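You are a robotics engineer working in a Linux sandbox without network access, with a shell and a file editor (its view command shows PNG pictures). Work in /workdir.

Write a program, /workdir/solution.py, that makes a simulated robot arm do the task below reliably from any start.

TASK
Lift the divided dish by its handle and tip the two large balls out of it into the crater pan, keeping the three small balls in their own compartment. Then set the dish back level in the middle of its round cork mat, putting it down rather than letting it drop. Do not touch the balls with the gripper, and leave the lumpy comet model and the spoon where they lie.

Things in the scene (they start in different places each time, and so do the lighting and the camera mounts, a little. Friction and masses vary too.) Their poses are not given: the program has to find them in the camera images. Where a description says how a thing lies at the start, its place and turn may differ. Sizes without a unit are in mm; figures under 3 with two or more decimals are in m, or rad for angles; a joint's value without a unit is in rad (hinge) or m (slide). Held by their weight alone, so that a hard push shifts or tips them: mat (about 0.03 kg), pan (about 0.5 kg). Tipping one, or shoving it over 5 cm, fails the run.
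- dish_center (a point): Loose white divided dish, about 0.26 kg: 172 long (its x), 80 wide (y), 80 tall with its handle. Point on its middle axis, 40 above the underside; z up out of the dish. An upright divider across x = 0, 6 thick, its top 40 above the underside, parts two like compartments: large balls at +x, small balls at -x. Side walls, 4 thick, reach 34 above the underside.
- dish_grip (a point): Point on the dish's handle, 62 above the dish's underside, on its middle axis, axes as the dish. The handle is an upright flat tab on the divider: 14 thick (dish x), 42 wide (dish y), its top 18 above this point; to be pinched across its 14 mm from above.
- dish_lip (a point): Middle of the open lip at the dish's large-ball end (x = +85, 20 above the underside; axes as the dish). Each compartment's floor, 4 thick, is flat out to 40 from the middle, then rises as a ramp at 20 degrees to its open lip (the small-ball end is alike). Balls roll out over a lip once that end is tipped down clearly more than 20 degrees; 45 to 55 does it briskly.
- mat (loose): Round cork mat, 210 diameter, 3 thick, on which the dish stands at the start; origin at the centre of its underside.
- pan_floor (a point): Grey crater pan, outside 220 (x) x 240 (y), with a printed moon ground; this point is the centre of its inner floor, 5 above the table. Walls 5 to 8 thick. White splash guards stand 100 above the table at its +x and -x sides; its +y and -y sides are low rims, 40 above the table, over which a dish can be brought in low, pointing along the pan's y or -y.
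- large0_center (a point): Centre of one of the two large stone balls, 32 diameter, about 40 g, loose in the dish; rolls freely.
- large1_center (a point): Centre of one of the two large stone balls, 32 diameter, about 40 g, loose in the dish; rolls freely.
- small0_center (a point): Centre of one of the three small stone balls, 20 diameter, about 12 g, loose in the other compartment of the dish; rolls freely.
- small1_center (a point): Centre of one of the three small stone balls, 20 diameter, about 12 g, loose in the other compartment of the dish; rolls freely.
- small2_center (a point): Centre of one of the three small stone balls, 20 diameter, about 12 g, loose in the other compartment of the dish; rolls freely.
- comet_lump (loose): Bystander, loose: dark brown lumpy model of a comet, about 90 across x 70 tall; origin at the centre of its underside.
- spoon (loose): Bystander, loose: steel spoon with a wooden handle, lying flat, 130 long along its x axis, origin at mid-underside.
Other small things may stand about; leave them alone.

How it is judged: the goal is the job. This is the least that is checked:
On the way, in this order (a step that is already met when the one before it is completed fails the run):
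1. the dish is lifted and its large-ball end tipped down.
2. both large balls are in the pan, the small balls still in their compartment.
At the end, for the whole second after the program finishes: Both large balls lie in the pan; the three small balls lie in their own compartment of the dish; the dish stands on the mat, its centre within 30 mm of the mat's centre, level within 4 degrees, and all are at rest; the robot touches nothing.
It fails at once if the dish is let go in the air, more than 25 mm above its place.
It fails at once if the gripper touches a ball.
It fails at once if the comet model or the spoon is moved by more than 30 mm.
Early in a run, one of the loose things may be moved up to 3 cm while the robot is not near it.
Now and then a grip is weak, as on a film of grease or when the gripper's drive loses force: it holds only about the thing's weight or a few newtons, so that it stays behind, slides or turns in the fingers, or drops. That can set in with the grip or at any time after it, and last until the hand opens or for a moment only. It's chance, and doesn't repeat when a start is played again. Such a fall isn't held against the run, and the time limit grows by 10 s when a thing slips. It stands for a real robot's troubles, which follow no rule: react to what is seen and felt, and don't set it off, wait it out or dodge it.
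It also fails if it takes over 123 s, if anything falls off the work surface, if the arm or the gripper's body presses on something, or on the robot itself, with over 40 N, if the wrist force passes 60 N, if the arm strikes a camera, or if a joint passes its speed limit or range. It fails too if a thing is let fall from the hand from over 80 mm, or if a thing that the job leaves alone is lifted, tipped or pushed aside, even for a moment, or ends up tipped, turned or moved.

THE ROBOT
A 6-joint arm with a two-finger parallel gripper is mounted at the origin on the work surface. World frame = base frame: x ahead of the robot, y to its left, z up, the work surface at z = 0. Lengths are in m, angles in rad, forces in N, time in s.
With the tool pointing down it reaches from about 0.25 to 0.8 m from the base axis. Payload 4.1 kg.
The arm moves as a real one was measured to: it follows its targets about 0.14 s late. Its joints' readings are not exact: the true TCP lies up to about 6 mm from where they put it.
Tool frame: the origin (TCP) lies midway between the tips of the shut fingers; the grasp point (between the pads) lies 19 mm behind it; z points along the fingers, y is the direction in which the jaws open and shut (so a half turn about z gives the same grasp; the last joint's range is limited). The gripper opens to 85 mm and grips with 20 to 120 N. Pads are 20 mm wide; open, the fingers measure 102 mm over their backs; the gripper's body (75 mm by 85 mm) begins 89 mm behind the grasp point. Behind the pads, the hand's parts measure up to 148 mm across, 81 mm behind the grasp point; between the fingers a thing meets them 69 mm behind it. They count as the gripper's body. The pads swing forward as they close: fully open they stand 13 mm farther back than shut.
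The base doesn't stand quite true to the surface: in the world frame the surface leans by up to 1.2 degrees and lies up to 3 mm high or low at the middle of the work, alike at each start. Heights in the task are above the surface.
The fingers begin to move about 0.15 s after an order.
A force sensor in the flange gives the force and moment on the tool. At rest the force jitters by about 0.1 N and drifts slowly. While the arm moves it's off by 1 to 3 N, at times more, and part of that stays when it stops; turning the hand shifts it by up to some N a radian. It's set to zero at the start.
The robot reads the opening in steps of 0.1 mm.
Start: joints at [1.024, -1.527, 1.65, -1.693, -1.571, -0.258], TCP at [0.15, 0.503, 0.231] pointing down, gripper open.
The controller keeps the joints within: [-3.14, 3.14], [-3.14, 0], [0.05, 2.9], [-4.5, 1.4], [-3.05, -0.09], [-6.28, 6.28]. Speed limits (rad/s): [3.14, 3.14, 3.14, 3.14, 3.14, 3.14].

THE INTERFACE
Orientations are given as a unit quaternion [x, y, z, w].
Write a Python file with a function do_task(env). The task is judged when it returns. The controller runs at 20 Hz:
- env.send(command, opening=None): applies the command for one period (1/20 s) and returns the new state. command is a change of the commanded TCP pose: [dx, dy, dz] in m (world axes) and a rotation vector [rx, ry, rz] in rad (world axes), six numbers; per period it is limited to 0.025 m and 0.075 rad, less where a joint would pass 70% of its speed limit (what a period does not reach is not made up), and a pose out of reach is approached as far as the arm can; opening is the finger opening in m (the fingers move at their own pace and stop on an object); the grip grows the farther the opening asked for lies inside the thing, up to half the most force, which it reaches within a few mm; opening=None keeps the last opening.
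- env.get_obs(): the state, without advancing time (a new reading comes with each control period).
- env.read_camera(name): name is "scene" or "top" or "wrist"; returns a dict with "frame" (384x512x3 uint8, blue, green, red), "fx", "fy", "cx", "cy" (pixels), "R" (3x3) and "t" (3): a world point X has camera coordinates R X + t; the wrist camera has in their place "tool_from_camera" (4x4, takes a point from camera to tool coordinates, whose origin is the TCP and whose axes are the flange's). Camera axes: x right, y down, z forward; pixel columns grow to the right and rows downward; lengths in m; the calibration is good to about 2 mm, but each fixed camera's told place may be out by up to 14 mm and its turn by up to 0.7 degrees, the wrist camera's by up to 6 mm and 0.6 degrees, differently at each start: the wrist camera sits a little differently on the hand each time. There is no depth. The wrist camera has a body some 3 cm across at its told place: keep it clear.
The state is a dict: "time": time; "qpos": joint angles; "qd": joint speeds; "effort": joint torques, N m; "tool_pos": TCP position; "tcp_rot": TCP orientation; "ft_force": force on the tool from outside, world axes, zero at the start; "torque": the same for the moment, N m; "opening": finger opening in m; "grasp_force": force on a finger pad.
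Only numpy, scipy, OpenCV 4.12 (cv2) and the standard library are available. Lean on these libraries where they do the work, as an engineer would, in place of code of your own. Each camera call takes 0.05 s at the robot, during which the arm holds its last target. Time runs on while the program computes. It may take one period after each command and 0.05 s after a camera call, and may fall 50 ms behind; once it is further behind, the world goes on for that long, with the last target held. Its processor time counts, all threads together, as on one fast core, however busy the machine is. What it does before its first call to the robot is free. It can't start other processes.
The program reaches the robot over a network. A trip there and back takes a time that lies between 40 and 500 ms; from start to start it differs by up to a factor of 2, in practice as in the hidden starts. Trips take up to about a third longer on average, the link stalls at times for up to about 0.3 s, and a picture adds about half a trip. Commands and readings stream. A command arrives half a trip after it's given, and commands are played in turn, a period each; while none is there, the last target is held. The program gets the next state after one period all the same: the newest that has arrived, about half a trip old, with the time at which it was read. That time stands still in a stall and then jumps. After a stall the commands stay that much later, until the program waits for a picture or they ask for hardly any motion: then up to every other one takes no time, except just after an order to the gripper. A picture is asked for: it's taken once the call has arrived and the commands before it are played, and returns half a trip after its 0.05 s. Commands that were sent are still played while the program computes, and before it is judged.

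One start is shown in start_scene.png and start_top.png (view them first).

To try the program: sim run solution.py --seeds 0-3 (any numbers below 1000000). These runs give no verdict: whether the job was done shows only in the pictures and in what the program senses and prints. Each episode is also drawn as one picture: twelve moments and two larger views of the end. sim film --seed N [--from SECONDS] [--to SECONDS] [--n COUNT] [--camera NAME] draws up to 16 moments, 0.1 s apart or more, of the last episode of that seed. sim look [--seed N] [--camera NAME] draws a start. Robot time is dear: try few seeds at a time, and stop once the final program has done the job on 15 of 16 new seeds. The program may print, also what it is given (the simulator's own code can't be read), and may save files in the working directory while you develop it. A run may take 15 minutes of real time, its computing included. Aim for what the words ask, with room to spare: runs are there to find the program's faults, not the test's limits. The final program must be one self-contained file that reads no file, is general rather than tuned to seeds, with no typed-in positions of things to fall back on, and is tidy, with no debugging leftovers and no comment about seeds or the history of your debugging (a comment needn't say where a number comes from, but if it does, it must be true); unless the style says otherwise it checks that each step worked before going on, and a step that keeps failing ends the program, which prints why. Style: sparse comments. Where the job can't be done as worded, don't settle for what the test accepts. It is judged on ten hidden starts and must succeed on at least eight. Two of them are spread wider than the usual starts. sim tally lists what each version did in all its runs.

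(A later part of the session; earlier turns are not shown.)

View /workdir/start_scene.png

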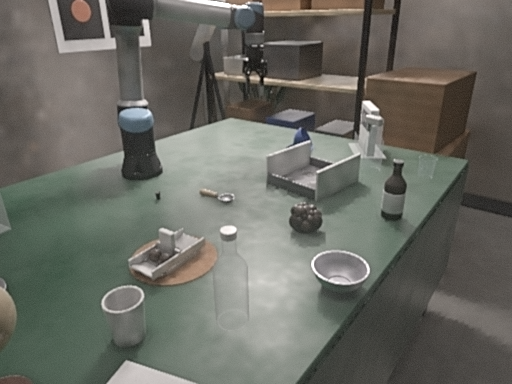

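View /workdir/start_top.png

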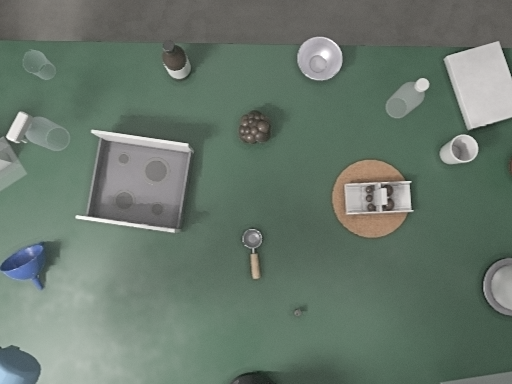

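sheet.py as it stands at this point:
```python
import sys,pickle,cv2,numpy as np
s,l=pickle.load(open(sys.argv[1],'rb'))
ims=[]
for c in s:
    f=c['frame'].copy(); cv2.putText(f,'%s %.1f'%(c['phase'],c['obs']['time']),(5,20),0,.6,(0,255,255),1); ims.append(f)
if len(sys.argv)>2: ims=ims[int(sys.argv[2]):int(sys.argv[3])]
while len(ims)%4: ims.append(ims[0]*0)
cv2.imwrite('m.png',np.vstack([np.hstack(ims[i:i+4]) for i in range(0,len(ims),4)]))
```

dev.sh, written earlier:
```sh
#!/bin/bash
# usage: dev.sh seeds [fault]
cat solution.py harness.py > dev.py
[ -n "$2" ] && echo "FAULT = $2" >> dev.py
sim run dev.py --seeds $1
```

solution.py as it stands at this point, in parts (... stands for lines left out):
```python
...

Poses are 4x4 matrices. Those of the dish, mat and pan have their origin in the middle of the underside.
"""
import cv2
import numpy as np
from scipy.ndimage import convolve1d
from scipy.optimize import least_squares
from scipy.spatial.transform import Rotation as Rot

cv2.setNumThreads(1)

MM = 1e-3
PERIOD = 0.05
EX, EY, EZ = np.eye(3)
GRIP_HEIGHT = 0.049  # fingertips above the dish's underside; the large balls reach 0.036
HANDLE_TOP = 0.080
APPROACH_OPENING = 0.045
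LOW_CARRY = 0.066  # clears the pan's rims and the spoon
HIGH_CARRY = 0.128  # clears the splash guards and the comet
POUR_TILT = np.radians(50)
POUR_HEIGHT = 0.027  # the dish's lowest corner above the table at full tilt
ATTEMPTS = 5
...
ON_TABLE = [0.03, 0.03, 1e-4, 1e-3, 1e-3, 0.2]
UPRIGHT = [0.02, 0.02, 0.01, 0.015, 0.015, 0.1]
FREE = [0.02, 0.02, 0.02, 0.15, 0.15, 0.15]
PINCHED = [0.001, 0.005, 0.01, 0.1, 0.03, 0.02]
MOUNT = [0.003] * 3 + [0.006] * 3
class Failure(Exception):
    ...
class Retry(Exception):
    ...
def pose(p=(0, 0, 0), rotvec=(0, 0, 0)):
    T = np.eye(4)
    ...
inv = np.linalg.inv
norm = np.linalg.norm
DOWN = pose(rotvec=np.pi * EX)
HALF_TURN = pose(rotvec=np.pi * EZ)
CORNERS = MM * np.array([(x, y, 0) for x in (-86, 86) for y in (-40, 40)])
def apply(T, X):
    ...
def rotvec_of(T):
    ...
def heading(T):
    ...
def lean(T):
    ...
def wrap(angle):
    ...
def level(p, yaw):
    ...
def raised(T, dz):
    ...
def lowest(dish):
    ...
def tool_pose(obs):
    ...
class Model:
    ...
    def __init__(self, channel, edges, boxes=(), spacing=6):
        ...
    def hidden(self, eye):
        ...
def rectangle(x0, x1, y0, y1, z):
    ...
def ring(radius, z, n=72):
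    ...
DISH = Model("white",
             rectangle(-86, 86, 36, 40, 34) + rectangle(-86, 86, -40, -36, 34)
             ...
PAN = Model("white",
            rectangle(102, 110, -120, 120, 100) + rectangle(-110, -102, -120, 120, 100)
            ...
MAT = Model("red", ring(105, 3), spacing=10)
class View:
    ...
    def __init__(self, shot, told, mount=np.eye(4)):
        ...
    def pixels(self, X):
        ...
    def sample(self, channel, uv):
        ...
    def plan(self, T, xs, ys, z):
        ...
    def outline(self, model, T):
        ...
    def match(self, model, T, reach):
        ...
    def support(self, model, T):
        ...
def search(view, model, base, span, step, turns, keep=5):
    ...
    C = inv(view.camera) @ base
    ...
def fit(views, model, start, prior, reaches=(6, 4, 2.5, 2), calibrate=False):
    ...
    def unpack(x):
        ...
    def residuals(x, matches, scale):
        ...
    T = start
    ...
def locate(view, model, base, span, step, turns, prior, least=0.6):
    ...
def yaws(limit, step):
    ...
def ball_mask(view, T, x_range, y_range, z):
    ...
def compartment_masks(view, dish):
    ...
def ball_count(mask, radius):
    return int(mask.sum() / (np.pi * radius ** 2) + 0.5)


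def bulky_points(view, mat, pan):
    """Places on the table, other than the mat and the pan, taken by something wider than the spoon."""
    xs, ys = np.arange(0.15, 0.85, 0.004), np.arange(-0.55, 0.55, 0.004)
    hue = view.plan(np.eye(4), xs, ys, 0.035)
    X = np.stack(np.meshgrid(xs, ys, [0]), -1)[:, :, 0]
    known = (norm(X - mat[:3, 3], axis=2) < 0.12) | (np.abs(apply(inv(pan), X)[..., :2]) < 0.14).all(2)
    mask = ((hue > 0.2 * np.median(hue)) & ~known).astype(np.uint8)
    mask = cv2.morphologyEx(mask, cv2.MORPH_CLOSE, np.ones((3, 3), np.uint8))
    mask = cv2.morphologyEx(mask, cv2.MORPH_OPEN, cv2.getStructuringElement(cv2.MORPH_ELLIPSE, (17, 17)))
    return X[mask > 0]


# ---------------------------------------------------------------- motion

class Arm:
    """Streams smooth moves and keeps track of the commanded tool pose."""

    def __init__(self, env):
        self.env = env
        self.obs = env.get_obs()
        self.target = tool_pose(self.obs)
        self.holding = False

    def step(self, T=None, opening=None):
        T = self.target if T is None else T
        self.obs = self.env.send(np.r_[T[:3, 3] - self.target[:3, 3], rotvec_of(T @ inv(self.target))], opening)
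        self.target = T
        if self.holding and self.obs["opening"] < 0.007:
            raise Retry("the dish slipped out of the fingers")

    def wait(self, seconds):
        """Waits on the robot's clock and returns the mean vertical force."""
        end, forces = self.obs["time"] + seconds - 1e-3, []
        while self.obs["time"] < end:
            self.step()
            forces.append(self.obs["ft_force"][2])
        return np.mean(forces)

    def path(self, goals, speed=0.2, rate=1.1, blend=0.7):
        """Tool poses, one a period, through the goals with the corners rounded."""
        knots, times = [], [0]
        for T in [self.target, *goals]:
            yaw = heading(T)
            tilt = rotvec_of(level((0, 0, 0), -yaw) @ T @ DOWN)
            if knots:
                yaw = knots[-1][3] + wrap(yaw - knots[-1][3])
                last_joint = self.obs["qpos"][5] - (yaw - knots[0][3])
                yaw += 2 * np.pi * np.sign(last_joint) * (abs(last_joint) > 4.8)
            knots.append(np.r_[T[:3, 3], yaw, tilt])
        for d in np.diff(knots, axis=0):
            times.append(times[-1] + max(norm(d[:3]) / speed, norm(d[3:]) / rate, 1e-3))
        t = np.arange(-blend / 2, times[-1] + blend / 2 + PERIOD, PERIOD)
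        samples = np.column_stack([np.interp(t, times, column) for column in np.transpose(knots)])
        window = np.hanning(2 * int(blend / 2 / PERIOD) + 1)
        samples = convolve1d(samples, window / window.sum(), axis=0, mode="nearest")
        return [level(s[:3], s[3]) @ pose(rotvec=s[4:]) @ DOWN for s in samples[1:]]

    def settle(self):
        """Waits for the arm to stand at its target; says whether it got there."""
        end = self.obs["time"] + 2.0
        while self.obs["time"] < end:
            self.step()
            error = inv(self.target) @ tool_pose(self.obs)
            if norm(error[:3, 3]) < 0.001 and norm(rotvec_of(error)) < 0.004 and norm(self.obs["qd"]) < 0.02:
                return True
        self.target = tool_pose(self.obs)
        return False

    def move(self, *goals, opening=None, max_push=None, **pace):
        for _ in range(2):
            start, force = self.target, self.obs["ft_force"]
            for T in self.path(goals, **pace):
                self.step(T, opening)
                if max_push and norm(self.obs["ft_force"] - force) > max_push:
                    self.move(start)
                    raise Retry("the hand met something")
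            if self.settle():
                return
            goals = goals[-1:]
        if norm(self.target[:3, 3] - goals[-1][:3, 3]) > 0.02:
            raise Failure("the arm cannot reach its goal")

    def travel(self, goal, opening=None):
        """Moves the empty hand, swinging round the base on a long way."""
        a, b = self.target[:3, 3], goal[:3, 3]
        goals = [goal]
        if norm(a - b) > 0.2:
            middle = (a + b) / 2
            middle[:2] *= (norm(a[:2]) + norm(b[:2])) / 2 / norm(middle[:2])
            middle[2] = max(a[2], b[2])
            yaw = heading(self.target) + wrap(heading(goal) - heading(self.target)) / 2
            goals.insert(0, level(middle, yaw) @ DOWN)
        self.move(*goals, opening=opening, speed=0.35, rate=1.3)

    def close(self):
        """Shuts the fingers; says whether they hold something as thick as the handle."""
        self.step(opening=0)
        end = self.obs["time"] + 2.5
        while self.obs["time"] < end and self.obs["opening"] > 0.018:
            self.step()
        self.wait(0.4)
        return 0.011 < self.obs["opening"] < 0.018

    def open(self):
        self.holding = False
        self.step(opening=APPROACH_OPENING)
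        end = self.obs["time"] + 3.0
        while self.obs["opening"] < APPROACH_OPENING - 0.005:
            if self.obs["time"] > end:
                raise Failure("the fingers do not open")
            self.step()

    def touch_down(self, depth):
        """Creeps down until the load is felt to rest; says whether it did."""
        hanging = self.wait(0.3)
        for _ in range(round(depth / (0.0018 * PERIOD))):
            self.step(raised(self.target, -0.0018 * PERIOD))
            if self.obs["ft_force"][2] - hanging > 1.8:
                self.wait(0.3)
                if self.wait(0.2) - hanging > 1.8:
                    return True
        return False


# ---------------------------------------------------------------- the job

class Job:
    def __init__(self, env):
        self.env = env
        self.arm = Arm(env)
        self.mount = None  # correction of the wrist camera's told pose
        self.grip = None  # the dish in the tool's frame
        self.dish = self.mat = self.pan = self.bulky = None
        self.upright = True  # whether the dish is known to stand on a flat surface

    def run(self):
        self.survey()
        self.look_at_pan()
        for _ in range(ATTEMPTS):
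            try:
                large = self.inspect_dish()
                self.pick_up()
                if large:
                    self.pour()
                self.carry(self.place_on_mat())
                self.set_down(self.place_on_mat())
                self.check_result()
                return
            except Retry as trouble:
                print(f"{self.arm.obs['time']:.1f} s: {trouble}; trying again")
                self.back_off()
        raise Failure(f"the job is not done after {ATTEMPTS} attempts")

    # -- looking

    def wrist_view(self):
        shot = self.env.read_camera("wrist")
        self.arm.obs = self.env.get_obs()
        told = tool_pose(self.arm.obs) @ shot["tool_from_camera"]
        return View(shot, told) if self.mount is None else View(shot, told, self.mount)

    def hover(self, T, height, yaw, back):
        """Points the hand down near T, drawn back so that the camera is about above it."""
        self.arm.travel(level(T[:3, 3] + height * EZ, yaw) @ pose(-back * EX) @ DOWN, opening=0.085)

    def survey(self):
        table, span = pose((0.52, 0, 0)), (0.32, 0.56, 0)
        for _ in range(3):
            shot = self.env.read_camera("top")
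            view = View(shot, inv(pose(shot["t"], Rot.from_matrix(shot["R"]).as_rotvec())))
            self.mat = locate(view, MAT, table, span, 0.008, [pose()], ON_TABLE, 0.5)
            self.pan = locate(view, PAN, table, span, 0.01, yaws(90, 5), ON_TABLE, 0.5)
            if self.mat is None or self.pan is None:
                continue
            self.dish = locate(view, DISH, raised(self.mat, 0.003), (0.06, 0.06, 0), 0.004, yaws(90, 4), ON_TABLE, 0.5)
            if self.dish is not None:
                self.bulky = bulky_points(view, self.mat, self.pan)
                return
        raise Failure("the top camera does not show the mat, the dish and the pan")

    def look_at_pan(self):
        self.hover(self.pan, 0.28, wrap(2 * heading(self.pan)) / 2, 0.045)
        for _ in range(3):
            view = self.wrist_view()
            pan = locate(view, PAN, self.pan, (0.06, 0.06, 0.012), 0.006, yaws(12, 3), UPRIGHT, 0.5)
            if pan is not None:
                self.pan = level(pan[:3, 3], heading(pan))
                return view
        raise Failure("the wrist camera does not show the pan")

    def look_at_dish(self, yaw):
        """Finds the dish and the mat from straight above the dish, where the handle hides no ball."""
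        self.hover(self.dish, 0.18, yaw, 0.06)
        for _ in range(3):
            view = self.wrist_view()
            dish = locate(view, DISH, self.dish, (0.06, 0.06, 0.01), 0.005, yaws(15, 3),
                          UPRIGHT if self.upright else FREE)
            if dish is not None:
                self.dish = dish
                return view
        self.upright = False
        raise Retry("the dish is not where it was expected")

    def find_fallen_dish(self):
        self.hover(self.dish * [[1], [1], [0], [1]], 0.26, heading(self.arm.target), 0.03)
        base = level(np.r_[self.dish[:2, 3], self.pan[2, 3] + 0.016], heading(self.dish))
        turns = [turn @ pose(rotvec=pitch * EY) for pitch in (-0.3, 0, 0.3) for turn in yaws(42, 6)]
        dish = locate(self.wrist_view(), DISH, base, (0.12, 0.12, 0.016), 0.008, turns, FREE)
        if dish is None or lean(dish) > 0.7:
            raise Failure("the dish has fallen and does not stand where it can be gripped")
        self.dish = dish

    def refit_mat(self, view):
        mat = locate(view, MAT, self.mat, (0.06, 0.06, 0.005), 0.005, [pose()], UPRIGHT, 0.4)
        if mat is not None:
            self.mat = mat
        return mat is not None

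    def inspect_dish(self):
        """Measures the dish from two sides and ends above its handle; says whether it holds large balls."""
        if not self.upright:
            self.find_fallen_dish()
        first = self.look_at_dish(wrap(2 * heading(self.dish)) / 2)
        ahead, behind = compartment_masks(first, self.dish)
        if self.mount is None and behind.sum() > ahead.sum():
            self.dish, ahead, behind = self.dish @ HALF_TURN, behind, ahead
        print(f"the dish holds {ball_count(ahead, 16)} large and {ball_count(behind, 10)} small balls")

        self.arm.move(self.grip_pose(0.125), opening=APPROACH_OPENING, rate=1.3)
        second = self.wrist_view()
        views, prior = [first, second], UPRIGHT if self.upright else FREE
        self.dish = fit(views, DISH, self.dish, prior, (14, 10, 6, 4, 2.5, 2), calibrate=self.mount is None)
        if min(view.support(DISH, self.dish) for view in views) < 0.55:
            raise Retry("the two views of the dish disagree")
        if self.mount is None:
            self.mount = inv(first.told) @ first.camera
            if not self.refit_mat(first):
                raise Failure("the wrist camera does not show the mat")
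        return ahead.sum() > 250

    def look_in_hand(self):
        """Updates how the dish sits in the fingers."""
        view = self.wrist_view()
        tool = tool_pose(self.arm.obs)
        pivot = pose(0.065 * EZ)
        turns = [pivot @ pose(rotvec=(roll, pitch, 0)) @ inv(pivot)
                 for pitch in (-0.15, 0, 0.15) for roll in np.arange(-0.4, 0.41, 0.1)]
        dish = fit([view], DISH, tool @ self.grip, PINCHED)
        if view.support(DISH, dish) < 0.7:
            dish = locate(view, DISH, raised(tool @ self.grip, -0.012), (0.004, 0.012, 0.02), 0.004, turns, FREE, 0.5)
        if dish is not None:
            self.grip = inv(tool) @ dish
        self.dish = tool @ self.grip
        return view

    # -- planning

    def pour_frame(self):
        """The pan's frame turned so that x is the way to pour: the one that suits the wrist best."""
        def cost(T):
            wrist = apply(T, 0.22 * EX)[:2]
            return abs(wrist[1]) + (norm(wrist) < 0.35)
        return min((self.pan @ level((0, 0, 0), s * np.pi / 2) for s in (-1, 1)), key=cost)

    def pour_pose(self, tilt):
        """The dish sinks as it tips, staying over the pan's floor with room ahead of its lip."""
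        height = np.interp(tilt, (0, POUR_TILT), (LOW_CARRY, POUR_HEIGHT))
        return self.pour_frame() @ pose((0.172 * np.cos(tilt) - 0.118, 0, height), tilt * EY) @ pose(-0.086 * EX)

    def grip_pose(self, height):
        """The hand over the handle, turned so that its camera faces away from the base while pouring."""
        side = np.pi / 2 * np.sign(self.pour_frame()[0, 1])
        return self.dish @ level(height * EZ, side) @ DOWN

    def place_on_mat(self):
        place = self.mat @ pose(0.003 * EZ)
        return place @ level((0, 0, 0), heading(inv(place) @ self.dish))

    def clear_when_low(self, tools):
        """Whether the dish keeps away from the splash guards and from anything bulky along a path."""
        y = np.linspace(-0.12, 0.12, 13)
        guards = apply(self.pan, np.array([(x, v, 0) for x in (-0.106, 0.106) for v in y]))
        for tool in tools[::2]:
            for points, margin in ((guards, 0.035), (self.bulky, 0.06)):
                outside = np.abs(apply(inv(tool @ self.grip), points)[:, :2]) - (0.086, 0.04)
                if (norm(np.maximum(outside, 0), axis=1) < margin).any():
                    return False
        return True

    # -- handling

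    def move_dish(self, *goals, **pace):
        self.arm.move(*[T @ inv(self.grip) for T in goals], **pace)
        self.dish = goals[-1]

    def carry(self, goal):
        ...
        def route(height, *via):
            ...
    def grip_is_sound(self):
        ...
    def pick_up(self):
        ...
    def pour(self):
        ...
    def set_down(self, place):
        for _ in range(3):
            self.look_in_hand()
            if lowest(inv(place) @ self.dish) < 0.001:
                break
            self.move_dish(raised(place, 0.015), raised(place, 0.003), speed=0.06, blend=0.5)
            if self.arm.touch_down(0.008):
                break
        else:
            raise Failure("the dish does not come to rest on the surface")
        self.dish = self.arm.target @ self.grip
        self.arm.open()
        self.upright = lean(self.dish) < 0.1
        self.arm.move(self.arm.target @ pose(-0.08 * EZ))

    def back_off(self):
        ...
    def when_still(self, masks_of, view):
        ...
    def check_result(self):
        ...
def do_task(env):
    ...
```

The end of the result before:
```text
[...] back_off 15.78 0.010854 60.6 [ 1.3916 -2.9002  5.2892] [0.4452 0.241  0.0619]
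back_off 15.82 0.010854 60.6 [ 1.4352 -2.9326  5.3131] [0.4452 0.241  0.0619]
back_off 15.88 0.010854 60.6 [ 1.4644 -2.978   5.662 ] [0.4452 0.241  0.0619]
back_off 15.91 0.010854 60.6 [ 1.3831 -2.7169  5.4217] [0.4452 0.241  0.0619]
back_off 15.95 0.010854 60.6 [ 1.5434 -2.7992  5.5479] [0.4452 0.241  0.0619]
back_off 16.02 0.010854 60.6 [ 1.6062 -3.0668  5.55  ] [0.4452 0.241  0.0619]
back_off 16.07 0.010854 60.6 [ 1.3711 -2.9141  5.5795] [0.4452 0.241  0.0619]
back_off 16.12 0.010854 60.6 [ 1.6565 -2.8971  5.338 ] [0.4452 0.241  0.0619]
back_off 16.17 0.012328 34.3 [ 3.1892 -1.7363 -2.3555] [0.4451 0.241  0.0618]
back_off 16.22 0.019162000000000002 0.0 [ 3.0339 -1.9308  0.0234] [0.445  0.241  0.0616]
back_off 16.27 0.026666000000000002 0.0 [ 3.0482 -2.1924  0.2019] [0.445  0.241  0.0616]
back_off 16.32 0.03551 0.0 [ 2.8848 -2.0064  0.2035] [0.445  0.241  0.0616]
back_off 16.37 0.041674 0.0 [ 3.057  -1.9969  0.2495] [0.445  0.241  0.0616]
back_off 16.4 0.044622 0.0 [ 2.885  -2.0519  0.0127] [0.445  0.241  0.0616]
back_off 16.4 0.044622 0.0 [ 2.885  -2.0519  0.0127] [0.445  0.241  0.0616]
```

```bash
cd /workdir; python - <<'E'
import re
s=open('solution.py').read()
s=s.replace('self.obs["opening"] < 0.007:','self.obs["opening"] < 0.005:').replace('return 0.011 < self','return 0.007 < self')
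s=s.replace('''    def wait(self, seconds):''','''    def deadline(self, seconds):
        return self.env.get_obs()["time"] + seconds - 1e-3

    def wait(self, seconds):''')
s=s.replace('end, forces = self.obs["time"] + seconds - 1e-3, []','end, forces = self.deadline(seconds), []')
s=re.sub(r'end = self.obs\["time"\] \+ (\d\.\d)',r'end = self.deadline(\1)',s)
s=s.replace('''    return int(mask.sum() / (np.pi * radius ** 2) + 0.5)
''','''    """How many discs of this radius, in pixels, can be laid side by side on the mask."""
    disc = cv2.getStructuringElement(cv2.MORPH_ELLIPSE, (2 * radius + 1,) * 2).astype(np.float32)
    left, count = mask.astype(np.float32), 0
    while True:
        _, cover, _, centre = cv2.minMaxLoc(cv2.filter2D(left, -1, disc / disc.sum(), borderType=cv2.BORDER_CONSTANT))
        if cover < 0.35:
            return count
        cv2.circle(left, centre, radius, 0, -1)
        count += 1
''')
open('solution.py','w').write(s)
E
./dev.sh 0; python sheet.py data/r001.pkl
```

View /workdir/m.png

```text
seed 0: ran (48.97 s, 1.82 s of it while the program computed)
  peaks (forces smoothed over 0.04 s; joint_speed as a share of its limit): {'wrist_N': 7.46, 'joint_speed': 0.48}
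  printed:
      0.0-  0.0 survey mat [0.439 0.235 0.   ] pan [ 0.5964 -0.2671  0.    ] 0.15 bulky 754
      0.0-  5.4 look_at_pan pan [ 0.5923 -0.2883  0.0054] sup 0.99
    the dish holds 2 large and 3 small balls
      5.4- 12.1 inspect_dish dish [0.4445 0.2418 0.0126] [ 0.0099 -0.0169] mat [0.4308 0.2336 0.0077] mount [-0.002  -0.0016 -0.0004]
     15.5- 16.0 look_in_hand tcp_in_dish [-0.1 -0.5 50.3] tilt [0.2 0.3] sup 0.86 gf 61 op 0.0109 z 0.0115
     17.2- 17.7 look_in_hand tcp_in_dish [-0.1 -0.3 50.2] tilt [0.2 0.2] sup 0.88 gf 60 op 0.0109 z 0.0264
     12.1- 17.7 pick_up 
     17.7- 22.6 carry zmax 0.187
     22.6- 23.1 look_in_hand tcp_in_dish [ 0.3 -0.5 50.2] tilt [0.1 0.6] sup 0.88 gf 60 op 0.0109 z 0.0733
     25.4- 25.9 look_in_hand tcp_in_dish [ 0.5 -0.4 50.2] tilt [0.4 1.5] sup 0.84 gf 60 op 0.0107 z 0.0972
     17.7- 28.7 pour pan [ 0.5962 -0.2882  0.0054]
     28.7- 33.4 carry zmax 0.186
     33.4- 33.9 look_in_hand tcp_in_dish [-0.1 -0.4 50.2] tilt [0.3 0.8] sup 0.89 gf 60 op 0.0107 z 0.0735
     33.4- 39.8 set_down z 0.0123 place 0.0107
     43.3- 46.8 look_at_pan pan [ 0.595  -0.2868  0.0055] sup 1.00
    Done: 2 large balls seen in the pan and 3 small ones in the dish, which stands 1 mm from the mat's centre
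     39.8- 47.5 check_result 
    data/r001.pkl
seed 0 drawn, picture: /workdir/pics/film_5_0.png
1 run
```

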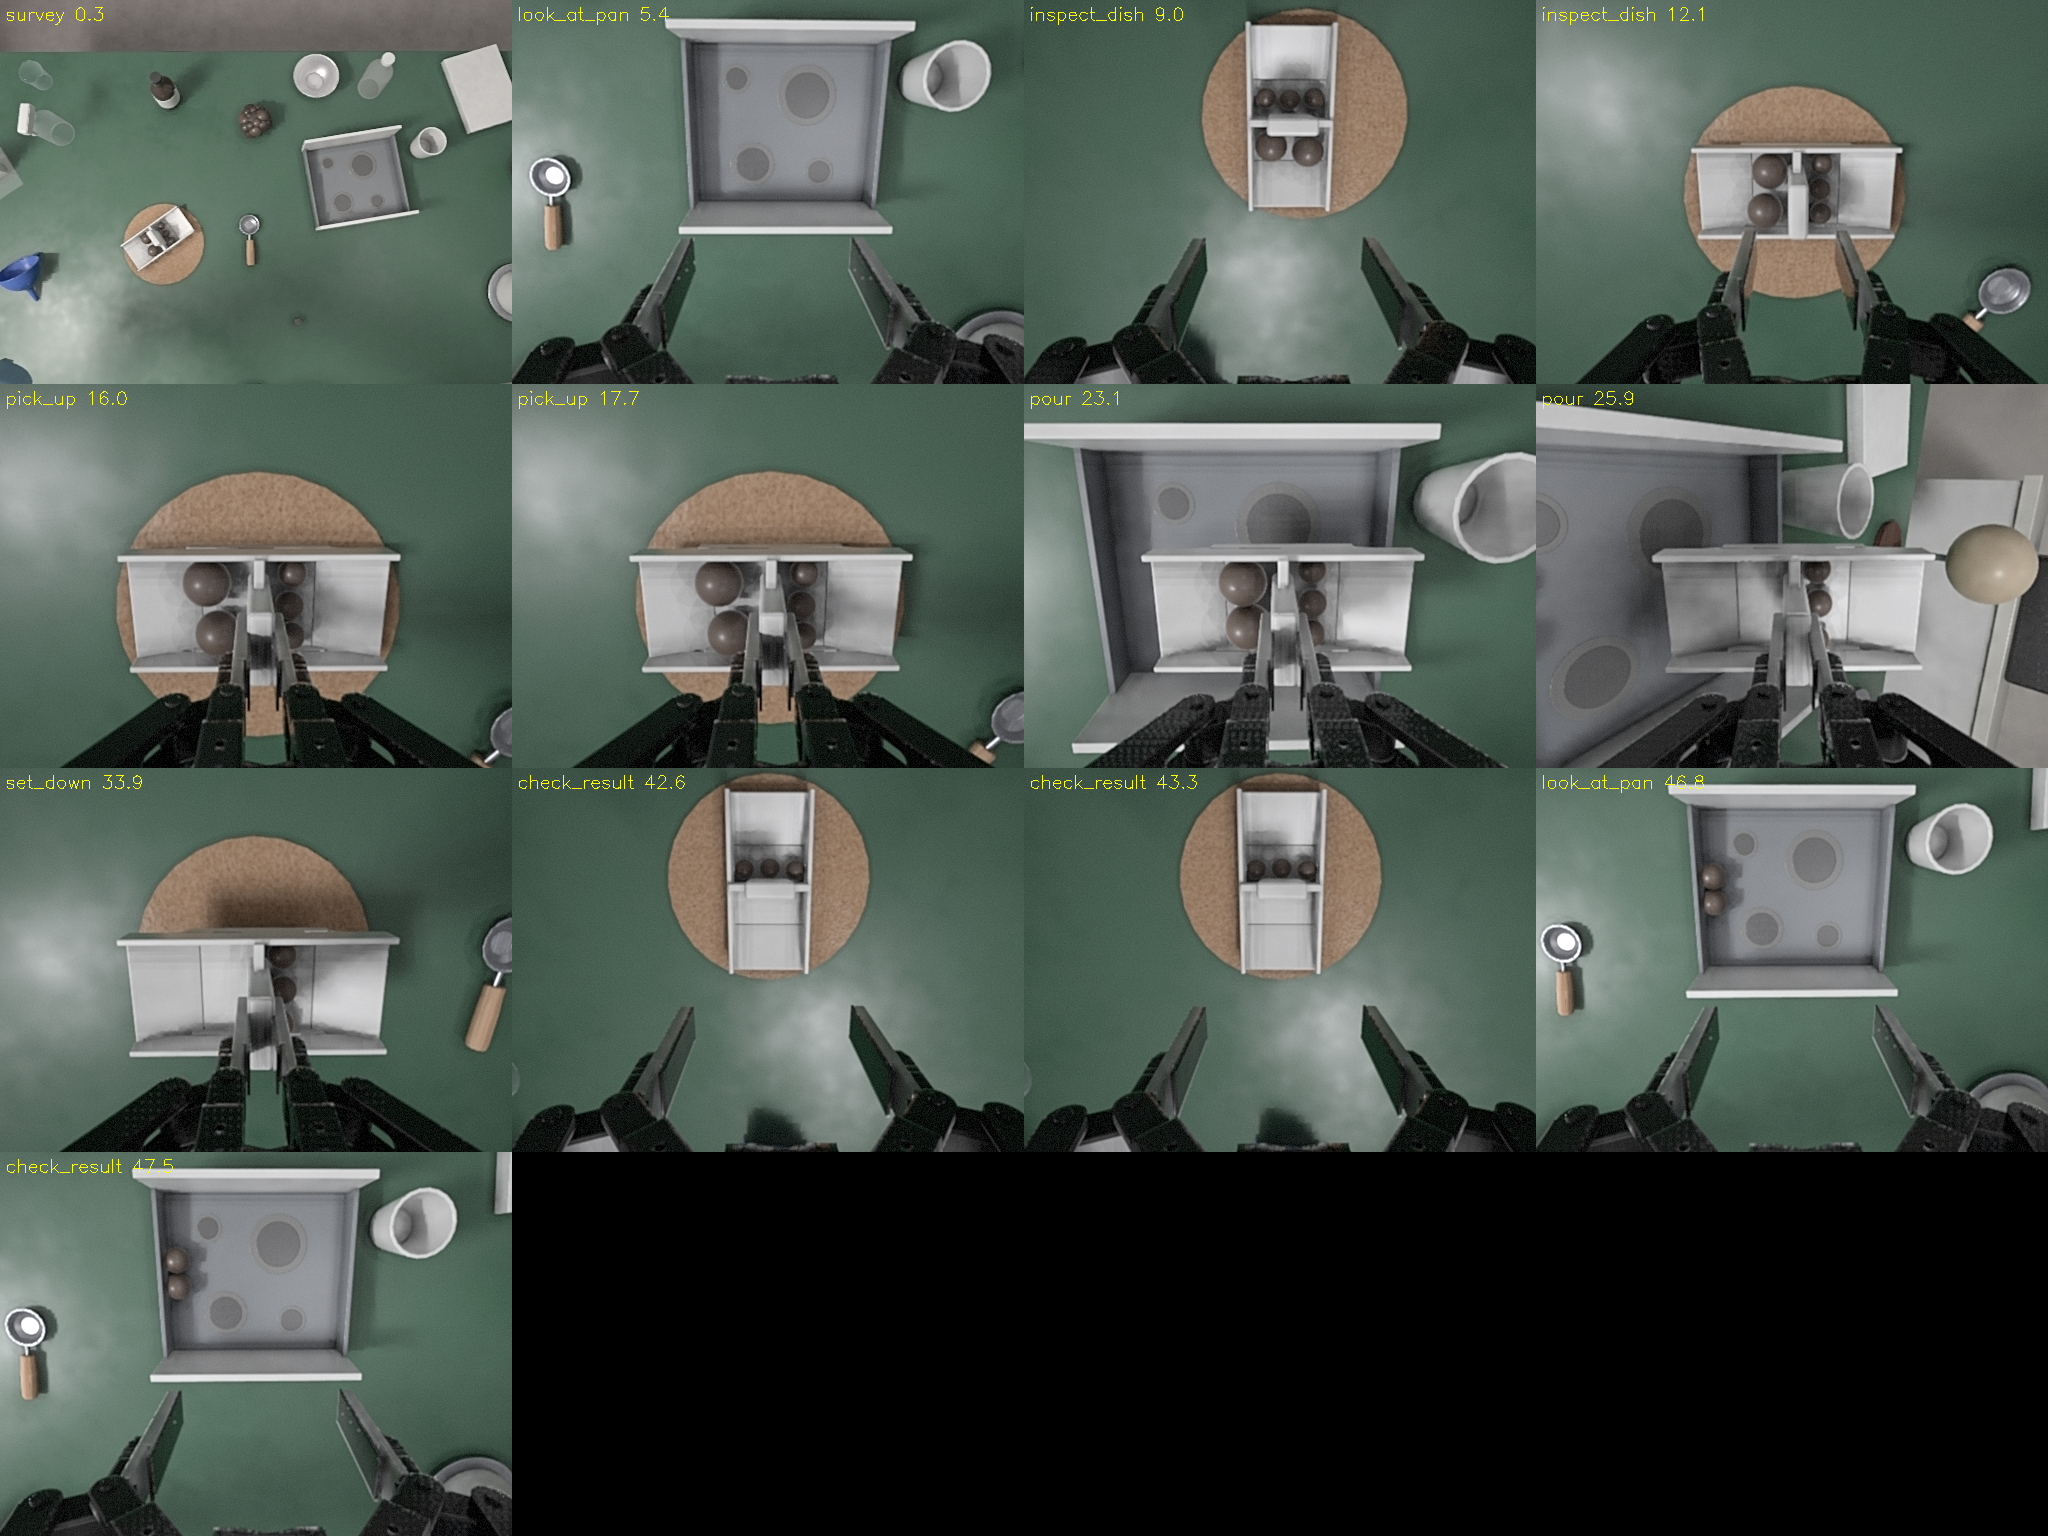

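```bash
cd /workdir; sim film --seed 0 --from 23.8 --to 25.4 --n 16; python -c "
import pickle,numpy as np
np.set_printoptions(precision=4,suppress=True,linewidth=150)
s,l=pickle.load(open('data/r001.pkl','rb'))
for p,o in l[::2]:
    if 35<o['time']<39.2: print(p,round(o['time'],2),o['opening'],round(o['grasp_force'],1),o['ft_force'],o['tool_pos'])
"; cp $(ls -t pics/*.png | head -1) m.png
```

View /workdir/m.png

```text
picture: /workdir/pics/part_0_0.png
set_down 35.02 0.01072 59.9 [ 3.9383 -3.5449 -3.5128] [0.431  0.2338 0.0985]
set_down 35.11 0.01072 59.9 [ 4.735 -3.769 -2.795] [0.431  0.2337 0.093 ]
set_down 35.2 0.01072 59.9 [ 3.4885 -3.447  -2.5419] [0.431  0.2337 0.0875]
set_down 35.32 0.01072 59.9 [ 3.5178 -3.7359 -2.2571] [0.431  0.2336 0.0805]
set_down 35.39 0.01072 59.9 [ 4.2262 -3.9157 -2.741 ] [0.431  0.2335 0.0761]
set_down 35.52 0.01072 59.9 [ 4.0126 -4.0854 -2.8298] [0.431  0.2335 0.0695]
set_down 35.57 0.01072 59.9 [ 4.0253 -4.3914 -2.7325] [0.431  0.2335 0.0675]
set_down 35.69 0.01072 59.9 [ 4.1758 -3.6814 -2.809 ] [0.431  0.2335 0.0646]
set_down 35.8 0.01072 59.9 [ 3.7093 -3.8302 -2.6274] [0.431  0.2335 0.0639]
set_down 35.92 0.01072 59.9 [ 3.3998 -3.7614 -2.3192] [0.431  0.2335 0.0638]
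set_down 36.02 0.01072 59.9 [ 3.4214 -3.9812 -2.4333] [0.431  0.2335 0.0638]
set_down 36.06 0.01072 59.9 [ 3.5813 -3.8261 -2.4251] [0.431  0.2335 0.0638]
set_down 36.2 0.01072 59.9 [ 3.5983 -4.0313 -2.195 ] [0.431  0.2335 0.0638]
set_down 36.32 0.01072 59.9 [ 3.5592 -3.7608 -2.2945] [0.431  0.2335 0.0638]
set_down 36.4 0.01072 59.9 [ 3.723  -3.8583 -2.3697] [0.431  0.2335 0.0638]
set_down 36.51 0.01072 59.9 [ 3.5457 -3.95   -2.2799] [0.431  0.2335 0.0638]
set_down 36.62 0.01072 59.9 [ 3.4163 -3.6752 -2.1965] [0.431  0.2335 0.0637]
set_down 36.72 0.01072 59.9 [ 3.4235 -3.8193 -2.1208] [0.431  0.2335 0.0636]
set_down 36.81 0.01072 60.0 [ 3.618  -4.1079 -1.4418] [0.4311 0.2335 0.0634]
set_down 36.89 0.01072 60.0 [ 3.8335 -4.1274 -0.6181] [0.4311 0.2335 0.0633]
set_down 37.01 0.01072 60.1 [ 4.1319 -4.3125  0.3165] [0.4312 0.2335 0.0632]
set_down 37.08 0.01072 60.2 [ 3.8541 -4.7027  1.1124] [0.4312 0.2334 0.0631]
set_down 37.22 0.01072 60.4 [ 4.2343 -5.3471  2.9941] [0.4313 0.2334 0.063 ]
set_down 37.31 0.01072 60.5 [ 4.2735 -5.7967  4.2228] [0.4314 0.2334 0.0629]
set_down 37.38 0.01072 60.6 [ 4.2741 -5.848   5.0095] [0.4315 0.2334 0.0628]
set_down 37.5 0.01072 60.6 [ 4.1288 -6.1701  5.3481] [0.4315 0.2334 0.0628]
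set_down 37.62 0.01072 60.7 [ 4.0202 -6.025   5.3224] [0.4315 0.2334 0.0628]
set_down 37.72 0.01072 60.7 [ 3.9394 -6.027   5.2904] [0.4315 0.2334 0.0628]
set_down 37.79 0.01072 60.7 [ 3.9211 -6.0462  5.4793] [0.4315 0.2334 0.0628]
set_down 37.9 0.01072 60.7 [ 3.7862 -6.071   5.5054] [0.4315 0.2334 0.0628]
set_down 38.02 0.01072 60.7 [ 3.8862 -6.1174  5.3221] [0.4315 0.2334 0.0628]
set_down 38.1 0.019162000000000002 0.0 [ 4.3283 -4.9473  0.7336] [0.4312 0.2335 0.0626]
set_down 38.21 0.035376000000000005 0.0 [ 3.9394 -4.3504  0.4606] [0.4312 0.2335 0.0626]
set_down 38.32 0.045024 0.0 [ 3.9728 -4.2396  0.3753] [0.4312 0.2335 0.0625]
set_down 38.38 0.045024 0.0 [ 4.0534 -4.4742  0.1638] [0.4312 0.2335 0.0626]
set_down 38.52 0.045024 0.0 [ 3.9295 -4.4368  0.3595] [0.4312 0.2335 0.0625]
set_down 38.61 0.045024 0.0 [ 4.0131 -4.3672  0.3986] [0.4312 0.2335 0.0625]
set_down 38.71 0.045024 0.0 [ 4.0534 -4.164   0.4392] [0.4312 0.2335 0.0626]
set_down 38.78 0.045024 0.0 [ 4.1983 -4.5178  0.2539] [0.4312 0.2335 0.0627]
set_down 38.91 0.045024 0.0 [ 4.3213 -4.2382 -0.4914] [0.4311 0.2335 0.0642]
set_down 39.01 0.045024 0.0 [ 4.0823 -3.7201 -0.9103] [0.431  0.2336 0.0689]
set_down 39.12 0.045024 0.0 [ 3.6    -3.1788 -1.5869] [0.431  0.2337 0.0804]
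```

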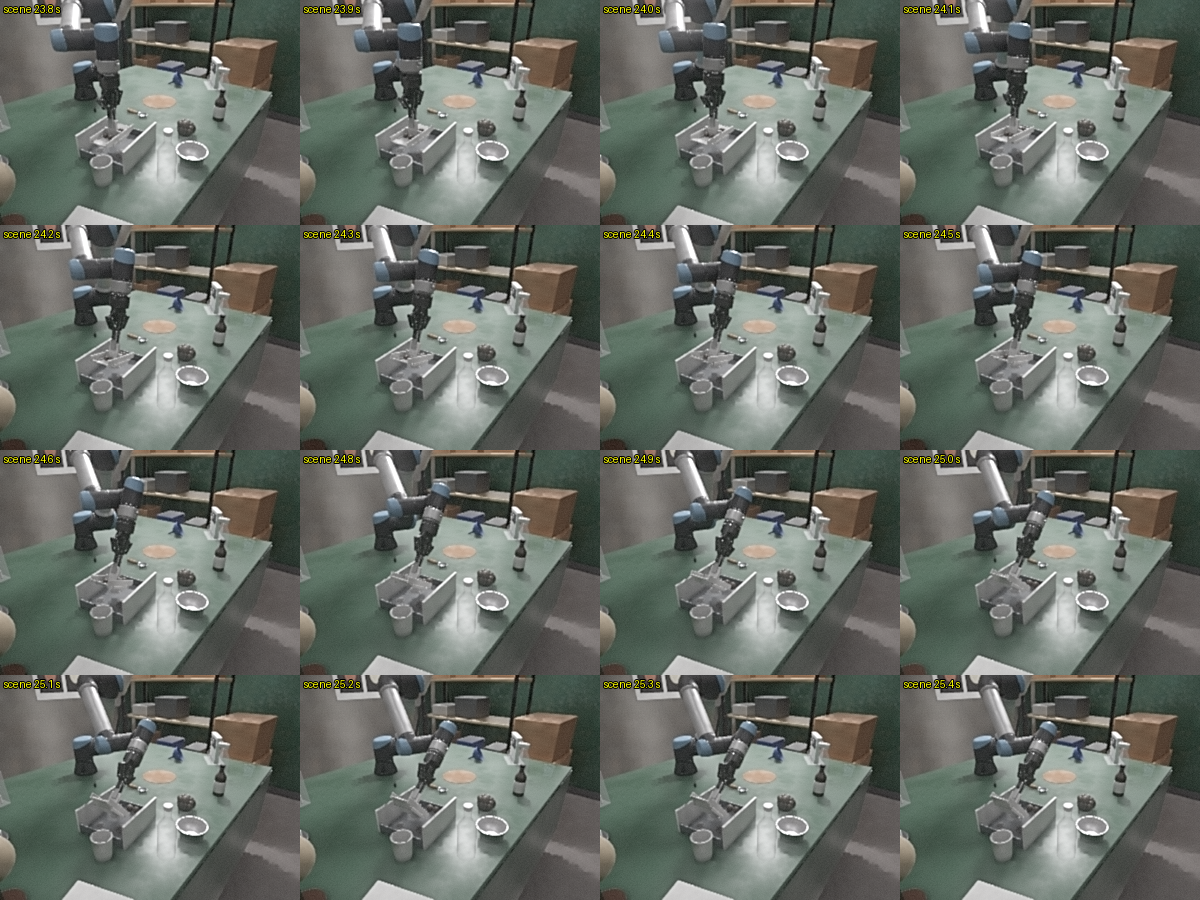

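```bash
cd /workdir; python - <<'E'
s=open('solution.py').read()
a=s.index('    def clear_when_low'); b=s.index('    # -- handling')
s=s[:a]+'''    def clear_when_low(self, tools):
        """Whether the dish keeps away from the splash guards and from anything bulky along a path."""
        swept = np.vstack([apply(tool @ self.grip, DISH.points[::4]) for tool in tools])
        x, y, _ = np.abs(apply(inv(self.pan), swept)).T
        if ((np.abs(x - 0.106) < 0.035) & (y < 0.155)).any():
            return False
        exposed = swept[((x > 0.11) | (y > 0.12)) & (norm(swept[:, :2] - self.mat[:2, 3], axis=1) > 0.11)]
        return not (KDTree(self.bulky[:, :2]).query(exposed[:, :2])[0] < 0.06).any()

'''+s[b:]
s=s.replace("from scipy.spatial.transform","from scipy.spatial import KDTree\nfrom scipy.spatial.transform")
s=s.replace("np.cos(tilt) - 0.118","np.cos(tilt) - 0.11")
s=s.replace("raised(place, 0.003), speed=0.06","raised(place, 0.005), speed=0.06").replace("touch_down(0.008)","touch_down(0.01)")
open('solution.py','w').write(s)
E
./dev.sh 1-4
```

```text
seed 1: ran (45.0 s, 1.44 s of it while the program computed)
  peaks (forces smoothed over 0.04 s; joint_speed as a share of its limit): {'wrist_N': 6.41, 'joint_speed': 0.57}
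  printed:
      0.0-  0.0 survey mat [ 0.5112 -0.1623 -0.    ] pan [0.451  0.2152 0.    ] -0.06 bulky 806
      0.0-  3.8 look_at_pan pan [0.4602 0.2029 0.0103] sup 0.89
    the dish holds 2 large and 3 small balls
      3.8-  9.5 inspect_dish dish [ 0.5086 -0.1826  0.006 ] [ 0.0076 -0.0128] mat [ 0.5246 -0.1843  0.0025] mount [ 0.0034 -0.0002 -0.0001]
     12.9- 13.4 look_in_hand tcp_in_dish [ 0.6  0.  49.6] tilt [ 0.4 -0.1] sup 0.89 gf 60 op 0.0109 z 0.0056
     14.6- 15.1 look_in_hand tcp_in_dish [ 0.6  0.  49.6] tilt [ 0.5 -0.1] sup 0.90 gf 59 op 0.0109 z 0.0202
      9.5- 15.1 pick_up 
     15.1- 18.6 carry zmax 0.126
     18.6- 19.1 look_in_hand tcp_in_dish [ 0.9  0.3 49.6] tilt [ 0.4 -0.4] sup 0.87 gf 59 op 0.0109 z 0.0760
     21.6- 22.1 look_in_hand tcp_in_dish [ 0.5  0.6 50.2] tilt [ 0.7 -0.2] sup 0.77 gf 60 op 0.0109 z 0.1024
     15.1- 24.5 pour pan [0.4855 0.1911 0.0103]
     24.5- 27.8 carry zmax 0.126
     27.8- 28.3 look_in_hand tcp_in_dish [ 0.6  0.3 49.9] tilt [ 0.6 -0.4] sup 0.86 gf 60 op 0.0109 z 0.0763
     27.8- 36.3 set_down z 0.0054 place 0.0055
     39.9- 43.0 look_at_pan pan [0.4851 0.1892 0.01  ] sup 0.95
    Done: 2 large balls seen in the pan and 3 small ones in the dish, which stands 1 mm from the mat's centre
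     36.3- 43.6 check_result 
    data/r002.pkl
seed 2: ran (55.53 s, 1.27 s of it while the program computed)
  peaks (forces smoothed over 0.04 s; joint_speed as a share of its limit): {'wrist_N': 10.05, 'joint_speed': 0.44}
  printed:
      0.0-  0.0 survey mat [0.3782 0.3003 0.    ] pan [ 0.5241 -0.2125  0.    ] -0.31 bulky 1058
      0.0-  5.5 look_at_pan pan [ 0.5245 -0.2086  0.0041] sup 1.00
    the dish holds 2 large and 3 small balls
      5.5- 12.9 inspect_dish dish [0.3734 0.2962 0.0115] [ 0.0125 -0.0099] mat [0.3681 0.2952 0.0077] mount [-0.0009 -0.0033 -0.001 ]
     16.7- 17.5 look_in_hand tcp_in_dish [-0.1  0.1 49.9] tilt [0.5 0. ] sup 0.91 gf 60 op 0.0110 z 0.0108
     18.9- 19.6 look_in_hand tcp_in_dish [ 0.  0. 50.] tilt [0.4 0.1] sup 0.90 gf 59 op 0.0110 z 0.0254
     12.9- 19.6 pick_up 
     19.6- 24.6 carry zmax 0.187
     24.6- 25.4 look_in_hand tcp_in_dish [-0.1  0.3 49.7] tilt [0.4 0.1] sup 0.88 gf 59 op 0.0110 z 0.0737
     27.9- 28.7 look_in_hand tcp_in_dish [-0.6  0.3 49.9] tilt [0.6 0.2] sup 0.85 gf 60 op 0.0110 z 0.0960
     19.6- 31.3 pour pan [ 0.53   -0.2079  0.0041]
     31.3- 36.0 carry zmax 0.186
     36.0- 36.8 look_in_hand tcp_in_dish [-0.4  0.4 50. ] tilt [0.8 0.2] sup 0.86 gf 60 op 0.0110 z 0.0733
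     36.0- 45.2 set_down z 0.0108 place 0.0107
     49.6- 53.1 look_at_pan pan [ 0.5292 -0.207   0.0034] sup 1.00
    Stopped: 2 large balls seen in the pan and 1 small ones in the dish
    data/r004.pkl
seed 3: ran (55.4 s, 1.77 s of it while the program computed)
  peaks (forces smoothed over 0.04 s; joint_speed as a share of its limit): {'wrist_N': 4.88, 'joint_speed': 0.44}
  printed:
      0.0-  0.0 survey mat [ 0.5634 -0.3159  0.    ] pan [0.3834 0.3132 0.    ] -0.25 bulky 1440
      0.0-  4.6 look_at_pan pan [0.4048 0.3139 0.0123] sup 0.99
    the dish holds 2 large and 3 small balls
      4.6- 12.1 inspect_dish dish [ 0.5539 -0.3141  0.007 ] [ 0.0126 -0.0019] mat [ 0.5638 -0.3077  0.0031] mount [-0.0004  0.0017  0.0005]
     15.8- 16.6 look_in_hand tcp_in_dish [-0.3 -0.1 50.2] tilt [0.4 0.4] sup 0.74 gf 61 op 0.0106 z 0.0061
     17.9- 18.7 look_in_hand tcp_in_dish [-0.2 -0.1 50.2] tilt [0.4 0.5] sup 0.72 gf 61 op 0.0106 z 0.0207
     12.1- 18.7 pick_up 
     18.7- 23.8 carry zmax 0.130
     23.8- 24.6 look_in_hand tcp_in_dish [ 0.3  0.5 50.2] tilt [-0.2  0.1] sup 0.86 gf 61 op 0.0106 z 0.0780
     27.0- 27.7 look_in_hand tcp_in_dish [-4.3 -1.8 42.4] tilt [-4.4  1.6] sup 0.50 gf 61 op 0.0106 z 0.1072
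     18.7- 30.5 pour pan [0.4059 0.3145 0.0123]
     30.5- 35.3 carry zmax 0.121
     35.3- 36.1 look_in_hand tcp_in_dish [ 0.1  0.3 50.4] tilt [0.3 0. ] sup 0.90 gf 61 op 0.0106 z 0.0702
     35.3- 44.6 set_down z 0.0058 place 0.0061
     48.8- 53.0 look_at_pan pan [0.4038 0.3151 0.0148] sup 0.99
    Done: 2 large balls seen in the pan and 3 small ones in the dish, which stands 0 mm from the mat's centre
     44.6- 53.9 check_result 
    data/r005.pkl
seed 4: ran (45.35 s, 1.98 s of it while the program computed)
  peaks (forces smoothed over 0.04 s; joint_speed as a share of its limit): {'wrist_N': 4.59, 'joint_speed': 0.44}
  printed:
      0.0-  0.0 survey mat [ 0.6282  0.1366 -0.    ] pan [ 0.6033 -0.1372 -0.    ] -0.24 bulky 989
      0.0-  5.5 look_at_pan pan [ 0.635  -0.1503 -0.0031] sup 0.96
    the dish holds 2 large and 3 small balls
      5.5- 11.2 inspect_dish dish [0.6438 0.1477 0.0032] [ 0.0088 -0.0131] mat [ 0.6391  0.137  -0.0011] mount [-0.0007  0.0016  0.0004]
     14.6- 15.1 look_in_hand tcp_in_dish [ 0.   0.4 50.1] tilt [0.7 0. ] sup 0.86 gf 61 op 0.0113 z 0.0023
     16.3- 16.8 look_in_hand tcp_in_dish [ 0.   0.4 50.1] tilt [ 0.8 -0. ] sup 0.85 gf 61 op 0.0113 z 0.0169
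     11.2- 16.8 pick_up 
     16.8- 20.5 carry zmax 0.178
     20.5- 21.1 look_in_hand tcp_in_dish [ 0.1  0.  50.2] tilt [0.7 0. ] sup 0.93 gf 61 op 0.0113 z 0.0644
     23.3- 23.8 look_in_hand tcp_in_dish [-0.2  0.  50.1] tilt [0.8 0.1] sup 0.84 gf 61 op 0.0113 z 0.0890
     16.8- 26.2 pour pan [ 0.6368 -0.1502 -0.0031]
     26.2- 28.9 carry zmax 0.115
     28.9- 29.4 look_in_hand tcp_in_dish [-0.1  0.1 50.1] tilt [0.4 0.2] sup 0.89 gf 61 op 0.0113 z 0.0647
     28.9- 36.8 set_down z 0.0025 place 0.0019
     40.5- 43.3 look_at_pan pan [ 0.6347 -0.1498 -0.0003] sup 0.92
    Stopped: 2 large balls seen in the pan and 2 small ones in the dish
    data/r003.pkl
seed 1 drawn, picture: /workdir/pics/film_9_1.png
seed 2 drawn, picture: /workdir/pics/film_9_2.png
seed 3 drawn, picture: /workdir/pics/film_9_3.png
seed 4 drawn, picture: /workdir/pics/film_9_4.png
4 run
```

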